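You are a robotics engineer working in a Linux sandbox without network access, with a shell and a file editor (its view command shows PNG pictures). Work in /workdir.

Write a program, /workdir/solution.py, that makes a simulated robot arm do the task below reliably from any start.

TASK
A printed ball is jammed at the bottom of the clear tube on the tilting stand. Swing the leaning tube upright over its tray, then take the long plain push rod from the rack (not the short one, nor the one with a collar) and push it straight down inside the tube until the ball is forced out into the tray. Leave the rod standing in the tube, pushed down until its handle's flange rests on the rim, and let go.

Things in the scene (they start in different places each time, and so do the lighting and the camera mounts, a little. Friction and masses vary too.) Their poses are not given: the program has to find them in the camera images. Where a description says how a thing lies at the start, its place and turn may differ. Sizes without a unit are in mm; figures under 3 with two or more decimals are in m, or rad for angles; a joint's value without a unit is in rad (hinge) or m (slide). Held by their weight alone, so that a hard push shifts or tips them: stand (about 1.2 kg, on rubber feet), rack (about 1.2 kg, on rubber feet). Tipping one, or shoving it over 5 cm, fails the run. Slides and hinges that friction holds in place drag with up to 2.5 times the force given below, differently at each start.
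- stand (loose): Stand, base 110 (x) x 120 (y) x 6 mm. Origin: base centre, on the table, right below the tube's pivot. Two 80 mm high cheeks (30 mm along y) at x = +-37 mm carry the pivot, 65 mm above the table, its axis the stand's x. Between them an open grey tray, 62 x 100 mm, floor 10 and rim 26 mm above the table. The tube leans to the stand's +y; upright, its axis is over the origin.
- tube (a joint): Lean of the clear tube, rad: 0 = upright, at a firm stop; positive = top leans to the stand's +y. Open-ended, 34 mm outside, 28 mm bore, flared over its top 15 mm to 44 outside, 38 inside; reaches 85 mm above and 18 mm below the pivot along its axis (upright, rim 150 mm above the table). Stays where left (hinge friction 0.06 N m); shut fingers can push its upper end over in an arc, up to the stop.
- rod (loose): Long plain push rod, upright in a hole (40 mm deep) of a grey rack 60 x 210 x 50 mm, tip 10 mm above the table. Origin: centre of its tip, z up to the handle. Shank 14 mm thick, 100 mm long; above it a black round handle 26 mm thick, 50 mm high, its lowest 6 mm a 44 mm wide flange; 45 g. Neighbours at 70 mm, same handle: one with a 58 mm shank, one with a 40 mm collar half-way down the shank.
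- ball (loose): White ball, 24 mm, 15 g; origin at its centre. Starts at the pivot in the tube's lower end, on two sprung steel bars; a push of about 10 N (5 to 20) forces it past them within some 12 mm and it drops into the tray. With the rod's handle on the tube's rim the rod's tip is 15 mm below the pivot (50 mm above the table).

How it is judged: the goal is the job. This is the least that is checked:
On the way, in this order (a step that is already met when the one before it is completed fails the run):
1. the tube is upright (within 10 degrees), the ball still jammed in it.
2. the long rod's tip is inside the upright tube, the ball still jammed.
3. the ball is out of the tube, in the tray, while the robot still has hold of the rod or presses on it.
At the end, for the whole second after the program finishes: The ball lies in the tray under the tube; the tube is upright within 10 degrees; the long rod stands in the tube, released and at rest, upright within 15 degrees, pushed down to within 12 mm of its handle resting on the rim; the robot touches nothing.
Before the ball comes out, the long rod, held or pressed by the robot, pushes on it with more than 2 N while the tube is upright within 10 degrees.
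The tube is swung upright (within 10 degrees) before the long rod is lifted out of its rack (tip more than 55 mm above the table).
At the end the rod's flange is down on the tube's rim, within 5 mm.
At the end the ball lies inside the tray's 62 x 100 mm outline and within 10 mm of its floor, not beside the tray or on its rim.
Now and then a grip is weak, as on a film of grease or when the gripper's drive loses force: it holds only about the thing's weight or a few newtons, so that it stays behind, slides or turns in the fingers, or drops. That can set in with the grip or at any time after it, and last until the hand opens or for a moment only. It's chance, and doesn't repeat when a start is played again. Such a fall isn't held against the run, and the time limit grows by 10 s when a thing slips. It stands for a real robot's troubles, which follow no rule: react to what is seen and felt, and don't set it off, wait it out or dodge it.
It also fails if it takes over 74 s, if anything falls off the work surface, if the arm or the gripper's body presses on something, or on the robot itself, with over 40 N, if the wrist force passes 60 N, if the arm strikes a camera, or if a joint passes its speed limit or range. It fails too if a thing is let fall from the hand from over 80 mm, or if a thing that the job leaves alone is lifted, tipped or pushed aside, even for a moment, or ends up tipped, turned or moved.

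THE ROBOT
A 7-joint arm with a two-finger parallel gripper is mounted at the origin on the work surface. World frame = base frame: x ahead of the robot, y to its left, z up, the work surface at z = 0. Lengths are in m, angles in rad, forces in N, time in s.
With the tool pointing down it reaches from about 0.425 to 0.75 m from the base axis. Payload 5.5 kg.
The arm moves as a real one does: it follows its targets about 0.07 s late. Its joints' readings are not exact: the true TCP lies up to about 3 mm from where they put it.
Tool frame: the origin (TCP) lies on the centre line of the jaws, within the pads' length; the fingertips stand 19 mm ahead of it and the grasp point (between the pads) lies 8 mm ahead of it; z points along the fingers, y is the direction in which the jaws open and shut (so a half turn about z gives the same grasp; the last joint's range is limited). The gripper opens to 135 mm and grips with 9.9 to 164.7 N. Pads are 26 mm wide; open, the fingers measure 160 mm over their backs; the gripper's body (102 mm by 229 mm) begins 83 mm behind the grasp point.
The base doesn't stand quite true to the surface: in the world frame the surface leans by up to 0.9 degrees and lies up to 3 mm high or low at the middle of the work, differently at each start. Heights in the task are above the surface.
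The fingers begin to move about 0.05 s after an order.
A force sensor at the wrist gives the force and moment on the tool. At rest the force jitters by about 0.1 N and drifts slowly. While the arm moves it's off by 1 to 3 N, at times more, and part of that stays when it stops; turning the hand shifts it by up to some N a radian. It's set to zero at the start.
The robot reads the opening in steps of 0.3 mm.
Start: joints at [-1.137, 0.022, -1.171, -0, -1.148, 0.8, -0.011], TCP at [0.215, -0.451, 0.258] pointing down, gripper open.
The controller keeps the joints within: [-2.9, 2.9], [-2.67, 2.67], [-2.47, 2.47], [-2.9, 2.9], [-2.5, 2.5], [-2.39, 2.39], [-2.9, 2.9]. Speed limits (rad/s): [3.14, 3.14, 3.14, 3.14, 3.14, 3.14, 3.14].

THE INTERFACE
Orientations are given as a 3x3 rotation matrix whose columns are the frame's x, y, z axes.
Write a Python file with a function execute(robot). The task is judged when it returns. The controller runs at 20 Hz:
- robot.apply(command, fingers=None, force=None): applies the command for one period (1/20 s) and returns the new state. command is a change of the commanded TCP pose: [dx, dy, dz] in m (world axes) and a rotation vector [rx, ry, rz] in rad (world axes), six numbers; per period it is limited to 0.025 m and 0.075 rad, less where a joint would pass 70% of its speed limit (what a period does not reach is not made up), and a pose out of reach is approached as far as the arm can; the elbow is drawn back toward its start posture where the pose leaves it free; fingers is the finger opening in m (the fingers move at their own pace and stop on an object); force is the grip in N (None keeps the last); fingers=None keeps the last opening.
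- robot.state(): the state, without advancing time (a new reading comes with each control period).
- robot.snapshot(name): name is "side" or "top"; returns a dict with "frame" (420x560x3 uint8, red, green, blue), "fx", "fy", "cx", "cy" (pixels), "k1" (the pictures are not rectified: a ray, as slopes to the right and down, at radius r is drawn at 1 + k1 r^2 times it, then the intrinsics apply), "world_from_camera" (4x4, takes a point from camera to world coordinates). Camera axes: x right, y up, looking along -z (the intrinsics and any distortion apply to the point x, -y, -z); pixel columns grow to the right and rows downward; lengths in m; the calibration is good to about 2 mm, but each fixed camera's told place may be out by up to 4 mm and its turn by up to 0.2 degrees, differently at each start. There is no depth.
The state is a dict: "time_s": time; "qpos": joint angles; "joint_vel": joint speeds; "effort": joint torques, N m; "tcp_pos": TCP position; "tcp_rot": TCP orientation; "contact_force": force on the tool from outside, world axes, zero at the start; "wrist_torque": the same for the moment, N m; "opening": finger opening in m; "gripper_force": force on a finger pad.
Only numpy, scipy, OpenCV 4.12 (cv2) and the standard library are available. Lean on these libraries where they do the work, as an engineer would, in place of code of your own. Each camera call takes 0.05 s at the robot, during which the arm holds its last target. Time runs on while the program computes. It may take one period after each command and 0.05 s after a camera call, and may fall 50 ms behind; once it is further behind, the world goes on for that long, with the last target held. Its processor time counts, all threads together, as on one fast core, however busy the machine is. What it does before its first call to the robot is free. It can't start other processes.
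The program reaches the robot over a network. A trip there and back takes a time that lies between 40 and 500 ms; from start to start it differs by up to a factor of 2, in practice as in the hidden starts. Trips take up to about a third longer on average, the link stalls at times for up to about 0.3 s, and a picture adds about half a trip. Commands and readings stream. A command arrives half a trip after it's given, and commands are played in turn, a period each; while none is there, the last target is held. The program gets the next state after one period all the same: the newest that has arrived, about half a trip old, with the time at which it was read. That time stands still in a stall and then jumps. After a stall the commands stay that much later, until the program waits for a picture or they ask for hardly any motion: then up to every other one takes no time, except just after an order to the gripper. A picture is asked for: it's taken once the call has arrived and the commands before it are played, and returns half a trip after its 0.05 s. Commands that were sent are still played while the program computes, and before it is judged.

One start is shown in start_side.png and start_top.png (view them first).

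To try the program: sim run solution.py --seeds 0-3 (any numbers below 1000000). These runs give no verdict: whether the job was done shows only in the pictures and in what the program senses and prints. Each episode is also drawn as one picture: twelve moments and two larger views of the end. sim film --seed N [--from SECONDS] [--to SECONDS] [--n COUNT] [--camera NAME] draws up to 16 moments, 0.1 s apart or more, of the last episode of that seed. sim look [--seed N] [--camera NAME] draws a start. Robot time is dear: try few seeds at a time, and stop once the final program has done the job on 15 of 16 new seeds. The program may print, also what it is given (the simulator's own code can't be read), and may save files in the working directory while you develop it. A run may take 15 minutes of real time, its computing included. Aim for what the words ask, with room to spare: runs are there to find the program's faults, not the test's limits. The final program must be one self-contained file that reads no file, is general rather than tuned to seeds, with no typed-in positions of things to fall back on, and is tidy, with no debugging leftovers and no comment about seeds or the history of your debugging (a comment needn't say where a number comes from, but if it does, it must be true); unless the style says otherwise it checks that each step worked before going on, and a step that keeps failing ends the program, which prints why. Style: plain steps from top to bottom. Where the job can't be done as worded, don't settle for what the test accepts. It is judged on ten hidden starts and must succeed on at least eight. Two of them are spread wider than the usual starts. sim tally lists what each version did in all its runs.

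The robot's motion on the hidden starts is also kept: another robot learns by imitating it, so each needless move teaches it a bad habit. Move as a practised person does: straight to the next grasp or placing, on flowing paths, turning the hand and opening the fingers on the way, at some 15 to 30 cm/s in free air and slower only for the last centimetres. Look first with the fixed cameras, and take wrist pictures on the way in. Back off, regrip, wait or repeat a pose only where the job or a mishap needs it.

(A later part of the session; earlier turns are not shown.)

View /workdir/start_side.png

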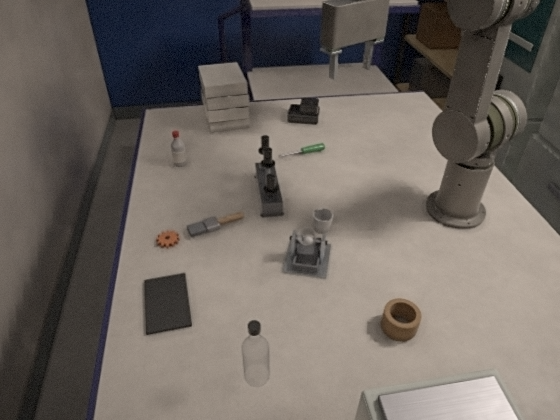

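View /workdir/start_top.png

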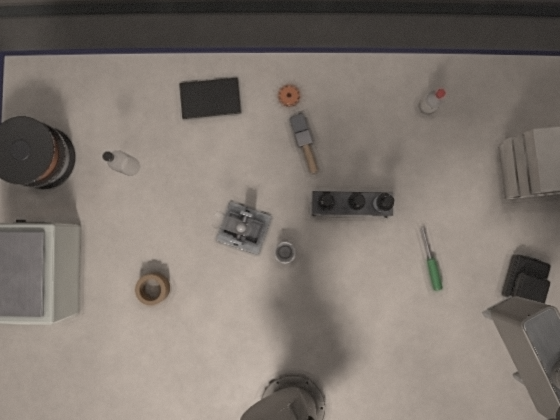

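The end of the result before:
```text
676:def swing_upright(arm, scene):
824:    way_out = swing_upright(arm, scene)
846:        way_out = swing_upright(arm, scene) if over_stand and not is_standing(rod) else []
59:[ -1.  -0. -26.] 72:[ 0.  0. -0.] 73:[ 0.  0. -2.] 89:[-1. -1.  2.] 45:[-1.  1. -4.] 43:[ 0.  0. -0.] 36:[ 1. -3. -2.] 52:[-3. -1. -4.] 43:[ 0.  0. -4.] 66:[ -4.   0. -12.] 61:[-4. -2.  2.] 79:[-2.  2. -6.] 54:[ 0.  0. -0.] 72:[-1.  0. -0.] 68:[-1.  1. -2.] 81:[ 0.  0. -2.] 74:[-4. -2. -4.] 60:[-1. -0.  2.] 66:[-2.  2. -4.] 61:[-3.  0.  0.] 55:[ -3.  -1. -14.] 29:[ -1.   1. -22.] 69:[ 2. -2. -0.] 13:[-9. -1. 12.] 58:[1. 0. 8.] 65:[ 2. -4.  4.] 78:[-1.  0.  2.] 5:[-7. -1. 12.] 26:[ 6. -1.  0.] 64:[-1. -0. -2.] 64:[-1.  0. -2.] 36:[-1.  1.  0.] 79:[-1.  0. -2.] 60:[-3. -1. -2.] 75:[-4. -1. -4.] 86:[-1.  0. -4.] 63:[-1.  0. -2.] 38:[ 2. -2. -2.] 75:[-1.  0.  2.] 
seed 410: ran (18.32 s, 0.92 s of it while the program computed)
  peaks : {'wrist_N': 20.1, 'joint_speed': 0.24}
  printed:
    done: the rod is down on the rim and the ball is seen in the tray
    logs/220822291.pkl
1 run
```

```bash
cd /workdir && sim run solution.py --seeds 500-505 | sed 's/(forces smoothed.*limit)//' | grep -v drawn
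```

```text
seed 500: ran (20.27 s, 0.96 s of it while the program computed)
  peaks : {'wrist_N': 9.72, 'joint_speed': 0.21}
  printed:
    done: the rod is down on the rim and the ball is seen in the tray
seed 501: ran (18.11 s, 1.68 s of it while the program computed)
  peaks : {'wrist_N': 12.51, 'joint_speed': 0.19}
  printed:
    done: the rod is down on the rim and the ball is out of the tube, but not seen in the tray
seed 502: ran (19.46 s, 0.98 s of it while the program computed)
  peaks : {'wrist_N': 12.11, 'joint_speed': 0.2}
  printed:
    the grip is weak: gripping again
    done: the rod is down on the rim and the ball is seen in the tray
seed 503: ran (18.54 s, 0.82 s of it while the program computed)
  peaks : {'wrist_N': 11.41, 'joint_speed': 0.2}
  printed:
    done: the rod is down on the rim and the ball is seen in the tray
seed 504: ran (16.9 s, 0.72 s of it while the program computed)
  peaks : {'wrist_N': 14.03, 'joint_speed': 0.19}
  printed:
    done: the rod is down on the rim and the ball is seen in the tray
seed 505: ran (19.63 s, 0.94 s of it while the program computed)
  peaks : {'wrist_N': 7.6, 'joint_speed': 0.19}
  printed:
    done: the rod is down on the rim and the ball is out of the tube, but not seen in the tray
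6 run
```

```bash
cd /workdir && sim run solution.py --seeds 506-510 | sed 's/(forces smoothed.*limit)//' | grep -v drawn
```

```text
seed 506: ran (19.31 s, 1.14 s of it while the program computed)
  peaks : {'wrist_N': 15.35, 'joint_speed': 0.21}
  printed:
    done: the rod is down on the rim and the ball is seen in the tray
seed 507: ran (17.34 s, 0.8 s of it while the program computed)
  peaks : {'wrist_N': 14.14, 'joint_speed': 0.2}
  printed:
    done: the rod is down on the rim and the ball is seen in the tray
seed 508: ran (20.06 s, 1.0 s of it while the program computed)
  peaks : {'wrist_N': 12.43, 'joint_speed': 0.26}
  printed:
    done: the rod is down on the rim and the ball is seen in the tray
seed 509: ran (19.87 s, 0.75 s of it while the program computed)
  peaks : {'wrist_N': 12.36, 'joint_speed': 0.2}
  printed:
    done: the rod is down on the rim and the ball is out of the tube, but not seen in the tray
seed 510: ran (18.11 s, 0.84 s of it while the program computed)
  peaks : {'wrist_N': 14.29, 'joint_speed': 0.22}
  printed:
    done: the rod is down on the rim and the ball is seen in the tray
5 run
```

```bash
cd /workdir && sim run solution.py --seeds 511-515 | sed 's/(forces smoothed.*limit)//' | grep -v drawn; ls pics/*_5[01]?.png | wc -l
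```

```text
seed 511: ran (17.94 s, 0.88 s of it while the program computed)
  peaks : {'wrist_N': 14.82, 'joint_speed': 0.19}
  printed:
    done: the rod is down on the rim and the ball is seen in the tray
seed 512: ran (18.99 s, 1.2 s of it while the program computed)
  peaks : {'wrist_N': 17.26, 'joint_speed': 0.19}
  printed:
    done: the rod is down on the rim and the ball is seen in the tray
seed 513: ran (17.67 s, 0.8 s of it while the program computed)
  peaks : {'wrist_N': 16.9, 'joint_speed': 0.19}
  printed:
    done: the rod is down on the rim and the ball is seen in the tray
seed 514: ran (20.77 s, 0.99 s of it while the program computed)
  peaks : {'wrist_N': 20.04, 'joint_speed': 0.2}
  printed:
    done: the rod is down on the rim and the ball is seen in the tray
seed 515: ran (17.34 s, 0.63 s of it while the program computed)
  peaks : {'wrist_N': 14.05, 'joint_speed': 0.2}
  printed:
    done: the rod is down on the rim and the ball is out of the tube, but not seen in the tray
5 run
16
```

```bash
cd /workdir && python3 - <<'E'
import cv2,glob,numpy as np
fs=sorted(glob.glob('pics/*_5[01]?.png'),key=lambda f:f[-7:])
o=[];d=[]
for f in fs:
    im=cv2.imread(f);s=im[675:,600:]
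    c=cv2.resize(s[170:390,170:390],None,fx=2.2,fy=2.2,interpolation=cv2.INTER_CUBIC).astype(float)
    c=(255*np.clip(c/np.percentile(c,99),0,1)**.7).astype('u1');cv2.putText(c,f[-7:-4],(5,25),0,.9,(0,0,255),2);o.append(c)
    a=cv2.cvtColor(im[:225,:300],6).astype(float);b=cv2.cvtColor(im[450:675,900:],6).astype(float)
    x=np.clip(np.dstack([a,b,b])*1.4,0,255).astype('u1')[30:,50:270];x=cv2.resize(x,None,fx=2,fy=2);cv2.putText(x,f[-7:-4],(5,25),0,.9,(0,0,255),2);d.append(x)
for k in(0,1): cv2.imwrite('/tmp/e%d.png'%k,np.vstack([np.hstack(o[i:i+4]) for i in(8*k,8*k+4)]))
cv2.imwrite('/tmp/d.png',np.vstack([np.hstack(d[i:i+4]) for i in range(0,16,4)]))
E
```

View /tmp/e0.png

View /tmp/e1.png

View /tmp/d.png

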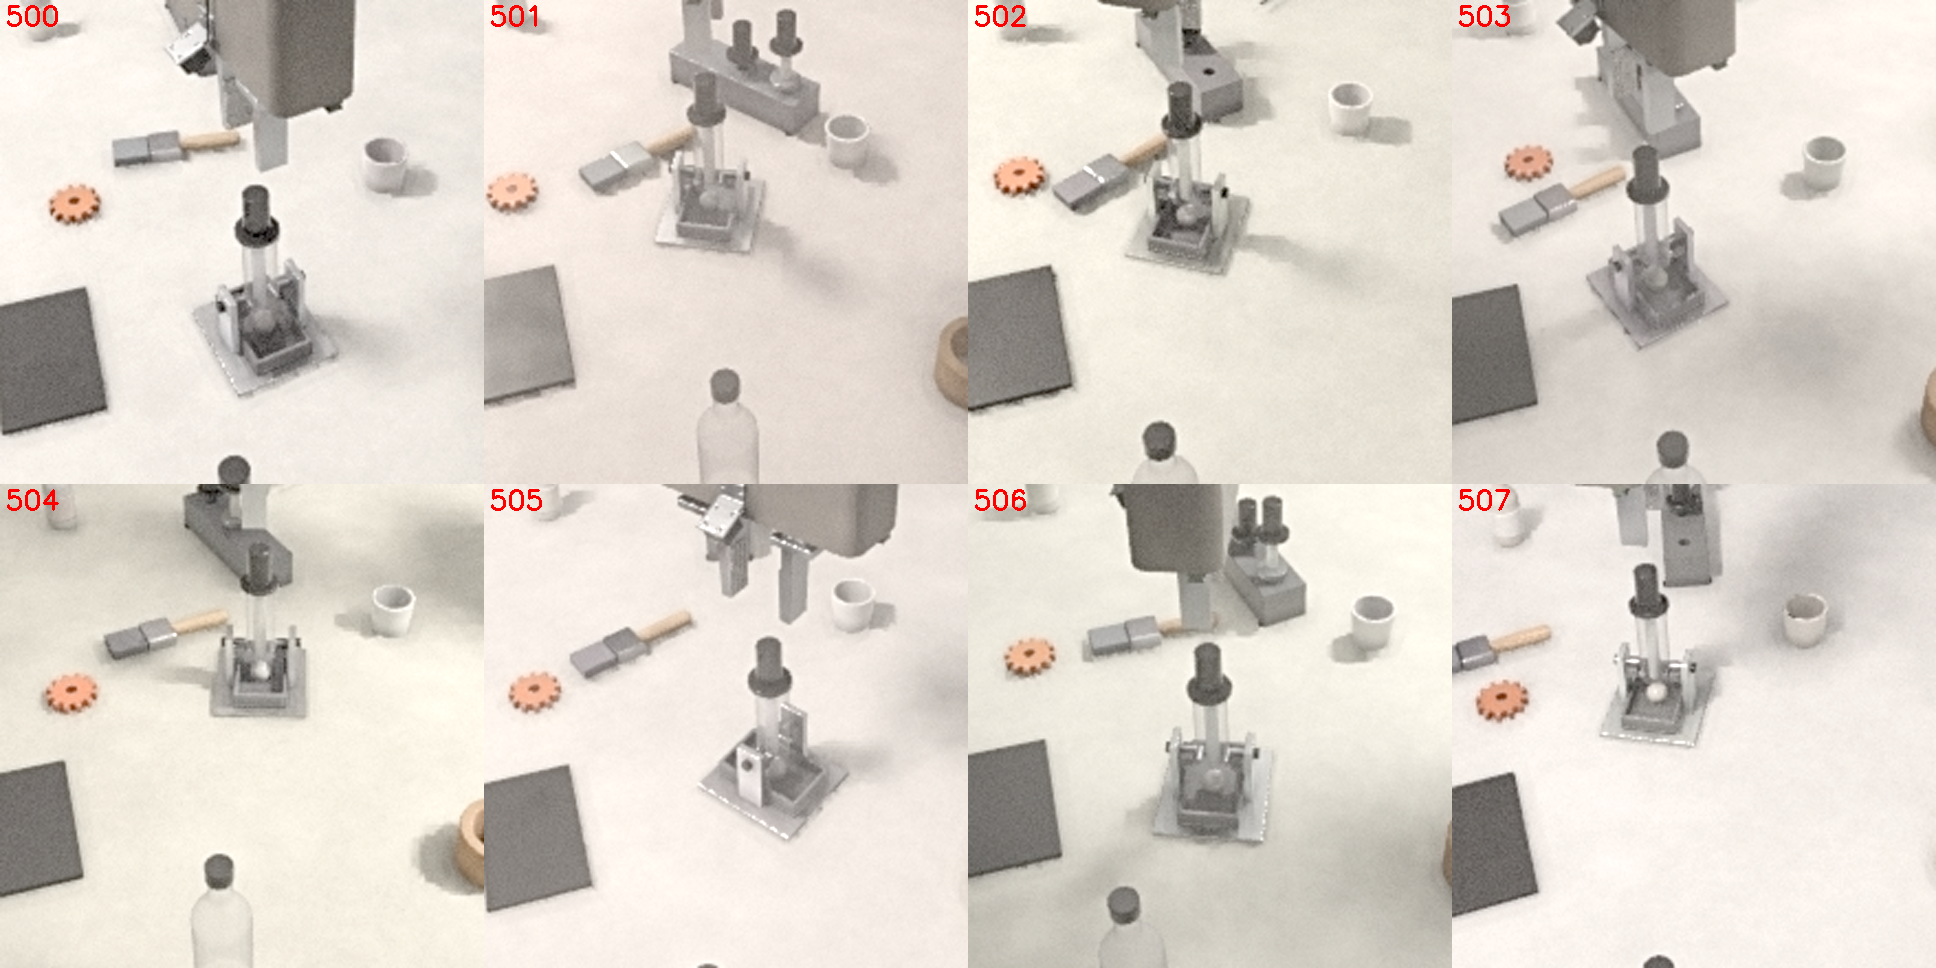

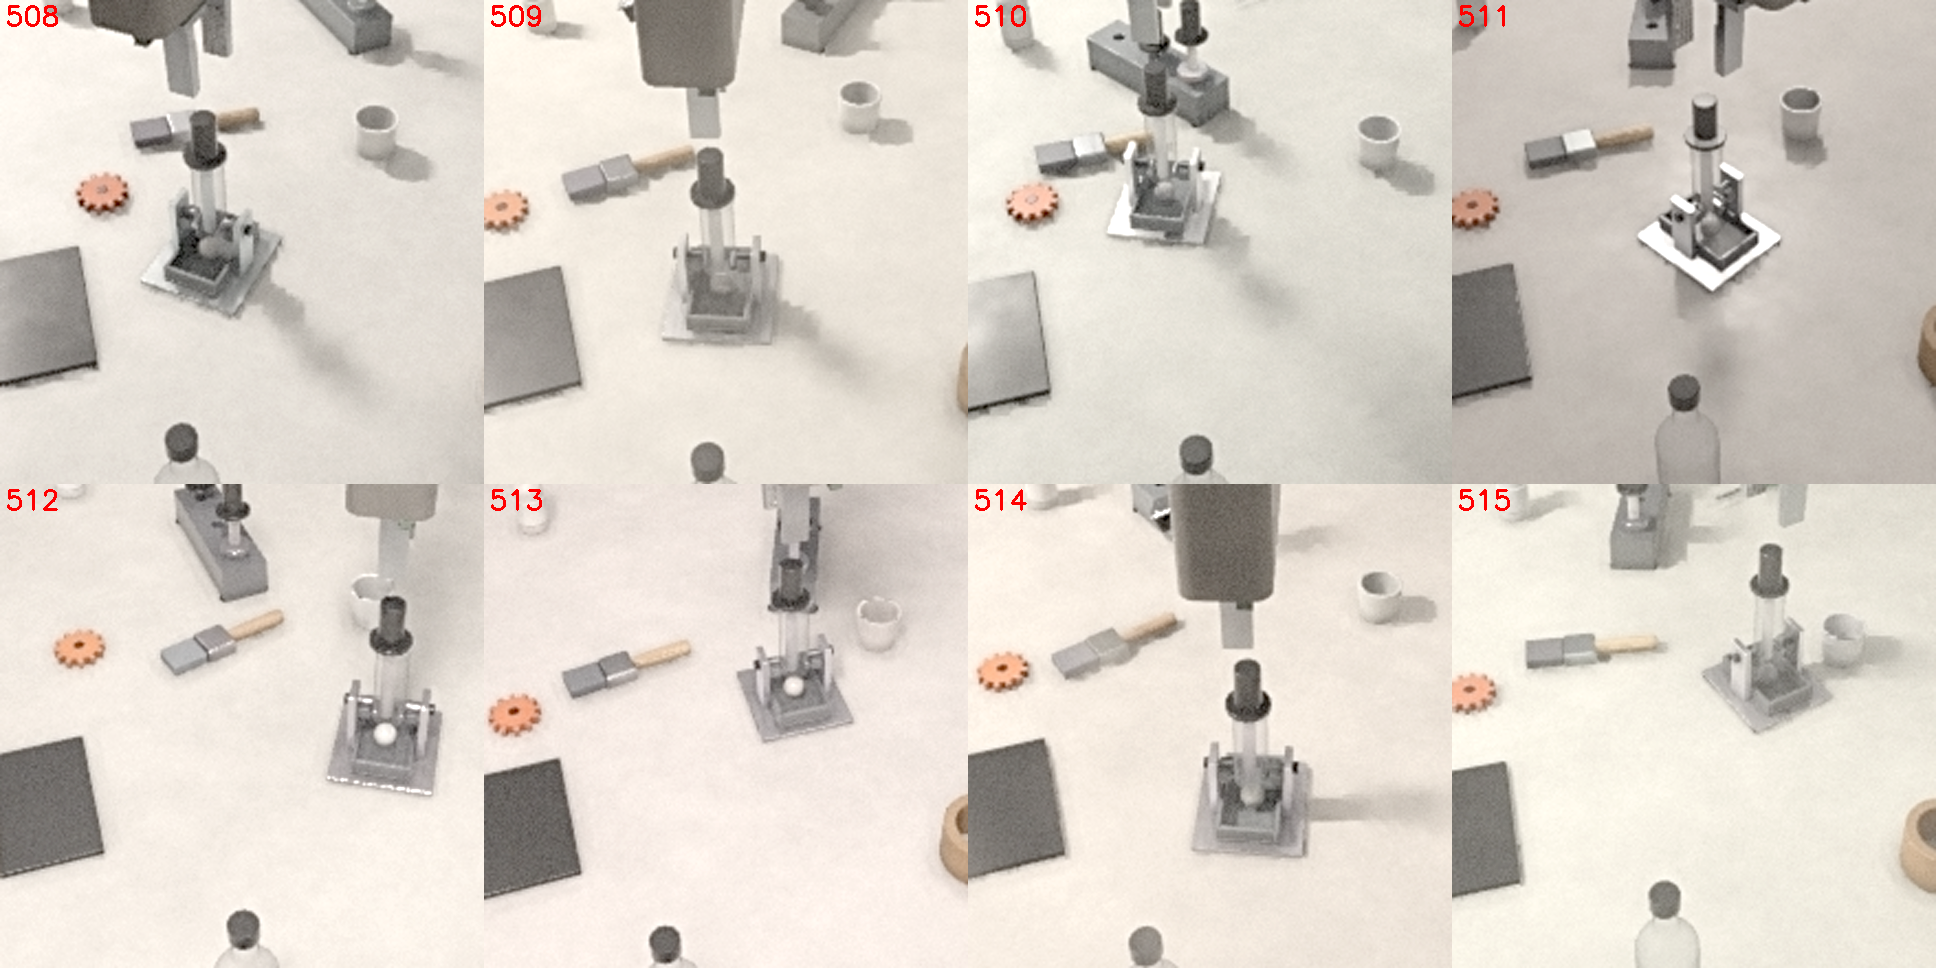

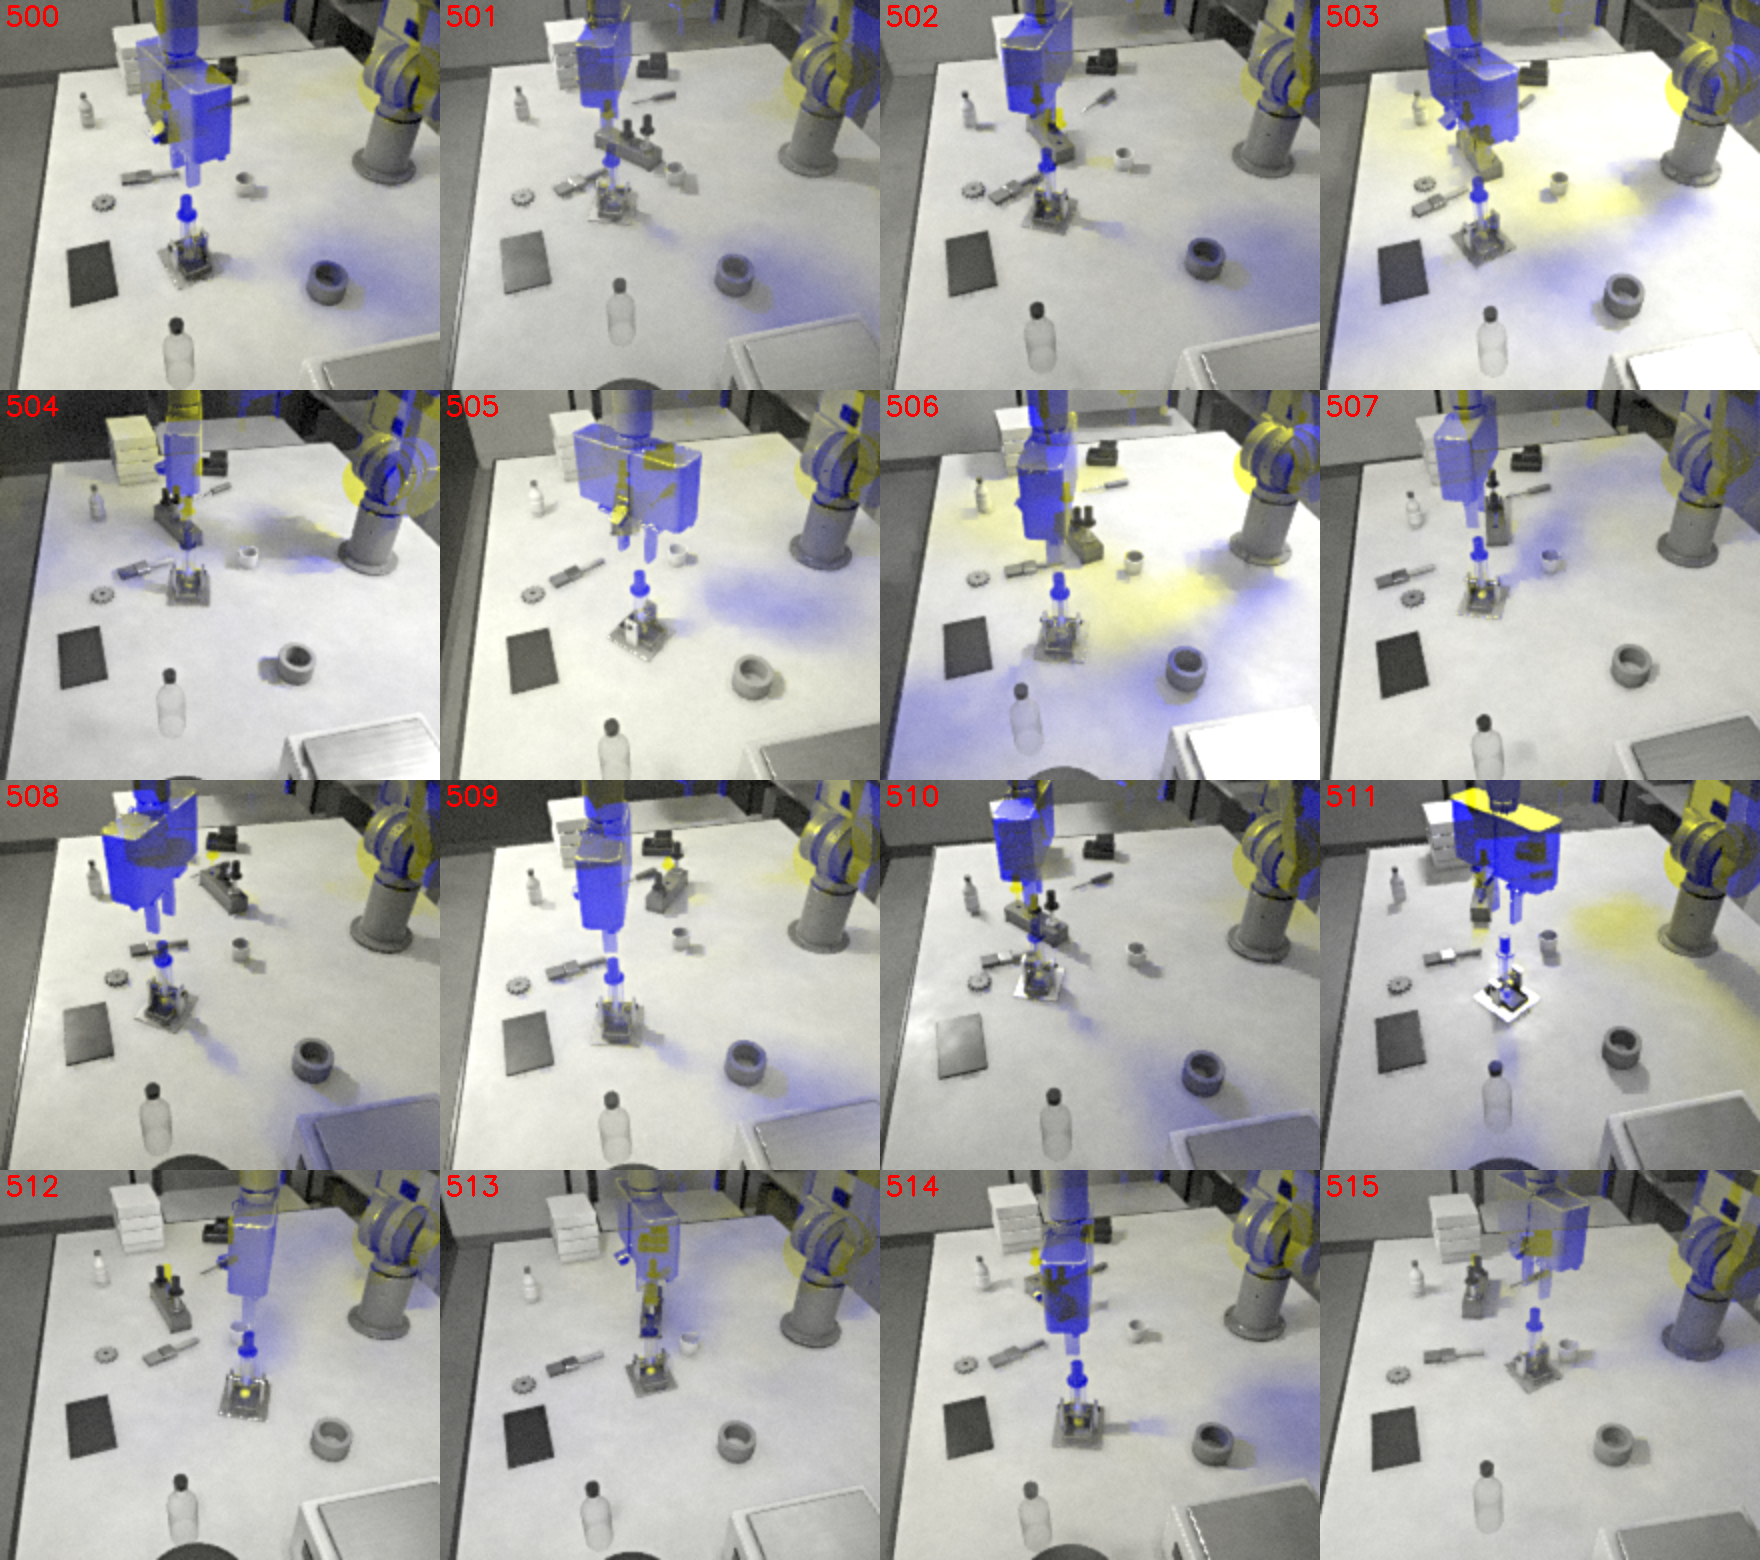

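```bash
cd /workdir && sim tally | tail -30; grep -nE "DBG|seed|open\(|pickle|imwrite" solution.py; wc -l solution.py; sed -n 397,417p solution.py; sed -n 750,795p solution.py
```

```text
versions 1-9: 92 runs
version 10, dev.py: 4 runs, on seeds 16-19; peak wrist force 31 N, highest fall 141 mm, largest shift of a thing to be left alone 0 mm
version 11, dev.py: 2 runs, on seeds 17-18; peak wrist force 27 N, highest fall 157 mm, largest shift of a thing to be left alone 2 mm
version 12, dev.py: 4 runs, on seeds 20-23; peak wrist force 15 N, highest fall 156 mm, largest shift of a thing to be left alone 20 mm
version 13, dev.py: 10 runs, on seeds 10,18,200-207; peak wrist force 24 N, highest fall 40 mm, largest shift of a thing to be left alone 0 mm
version 14, dev.py: 1 runs, on seeds 300; peak wrist force 11 N, highest fall 29 mm, largest shift of a thing to be left alone 0 mm
version 15, dev.py: 1 runs, on seeds 301; peak wrist force 8 N, highest fall 0 mm, largest shift of a thing to be left alone 0 mm
version 16, dev.py: 2 runs, on seeds 302-303; peak wrist force 23 N, highest fall 26 mm, largest shift of a thing to be left alone 0 mm
version 17, dev.py: 1 runs, on seeds 301; peak wrist force 11 N, highest fall 32 mm, largest shift of a thing to be left alone 0 mm
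version 18, solution.py: 16 runs, on seeds 400-415; peak wrist force 49 N, highest fall 37 mm, largest shift of a thing to be left alone 0 mm
version 19, dev.py: 1 runs, on seeds 410; peak wrist force 60 N, highest fall 0 mm, largest shift of a thing to be left alone 0 mm
version 20, dev.py: 1 runs, on seeds 410; peak wrist force 20 N, highest fall 18 mm, largest shift of a thing to be left alone 0 mm
version 21, solution.py as it stands: 16 runs, on seeds 500-515; peak wrist force 20 N, highest fall 44 mm, largest shift of a thing to be left alone 0 mm
854 solution.py
def fit_standing_rod(side, stand, tip, rises, right, in_hand=False):
    """Fit a roughly upright rod near the given tip in the side view; returns the score and the rod.

    One view gives no depth, so the rod is only moved and tilted upward and along the given line.
    In the hand its handle is hidden, and it is taken to hang upright: the shank alone is too faint to give a tilt.
    """
    picture_right = unit(np.cross(tip - side.eye, UP))
    right = right if abs(right @ picture_right) > 0.5 else picture_right
    flange = Placing(tip + 100 * MM * UP, 0.0)
    sway, tilts = (9, []) if in_hand else (18, [0.025, 0.05, 0.08, 0.12, 0.16, 0.2, 0.25])
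    moves = np.array(list(itertools.product(np.arange(-sway, sway + 1, 1.5), np.arange(*rises, 2)))) * MM @ [right, UP]
    shifts = side.project(flange.origin + moves) - side.project(flange.origin) + stand.shifts[SIDE]
    likely = 1 - 0.006 * np.linalg.norm(moves, axis=1) / MM
    tried = []
    for tilt in (0, *np.outer(tilts, [1, -1]).ravel()):
        axis = UP * np.cos(tilt) + right * np.sin(tilt)
        shape = rod_shape(-100 * axis, axis)[:2 if in_hand else 3]
        scores = Outline(side, shape, flange).scores(flange, shifts) * likely * (1 - 0.4 * abs(tilt))
        tried.append((scores.max(), Rod(flange.origin + moves[scores.argmax()] - 100 * MM * axis, axis)))
    return max(tried, key=lambda t: t[0])

            arm.set_fingers(AJAR, lambda: arm.state["opening"] > 34 * MM)
            arm.follow([(grasp, 0.08, 0)], check=arm.check_free)
    raise Failure("the fingers do not grip")


def sight_rod(arm, scene, held):
    """See where the rod hangs in the hand now; it may have slid."""
    arm.step()
    side = scene.changes(SIDE, arm.look("side"))
    arm.check_held()
    expected = arm.target + arm.rot.apply(held.tip) - scene.offset
    across_jaws = unit(np.cross(arm.rot.as_matrix()[:, 1], UP))
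    score, rod = fit_standing_rod(side, scene.stand, expected, (-38, 14), across_jaws, in_hand=True)
    if score < 22:
        return held
    return Rod(arm.rot.inv().apply(rod.tip + scene.offset - arm.target), held.axis)


def push_ball_out(arm, scene, held):
    """Lower the rod into the tube, force the ball out and go on until the flange meets the rim."""
    foot = scene.on_tube_axis(0) - arm.rot.apply(held.tip)    # the TCP with the tip at the table's height

    def check():
        arm.check_held()
        arm.check_free()
    idle = arm.usual("contact_force")
    mouth = np.clip(arm.target[2] - foot[2], RIM + 5 * MM, RIM + 12 * MM)
    arm.follow([(foot + mouth * UP, 0.1, 0.008), (foot + (ON_BALL + 10 * MM) * UP, 0.11, 0)],
               end_speed=0.03, check=check)

    peak, gave_way = 0.0, False
    while arm.target[2] - foot[2] > SEATED - 28 * MM:
        arm.advance(-UP, 0.03 if arm.target[2] - foot[2] > SEATED + 8 * MM else 0.012)
        arm.check_held()
        push = (arm.state["contact_force"] - idle)[2]
        peak = max(peak, push)
        gave_way |= peak > 4 and push < 0.35 * peak
        # Until the ball has been felt to give way, only a force beyond the ball's can be the rim.
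        if push > (5 if gave_way and arm.pos[2] - foot[2] < SEATED + 10 * MM else 26):
            return
    raise Slip("the flange did not meet the rim")


def let_go(arm):
    """Open the fingers and lift the hand clear."""
    arm.set_fingers(AJAR, lambda: arm.state["opening"] > 34 * MM)
```

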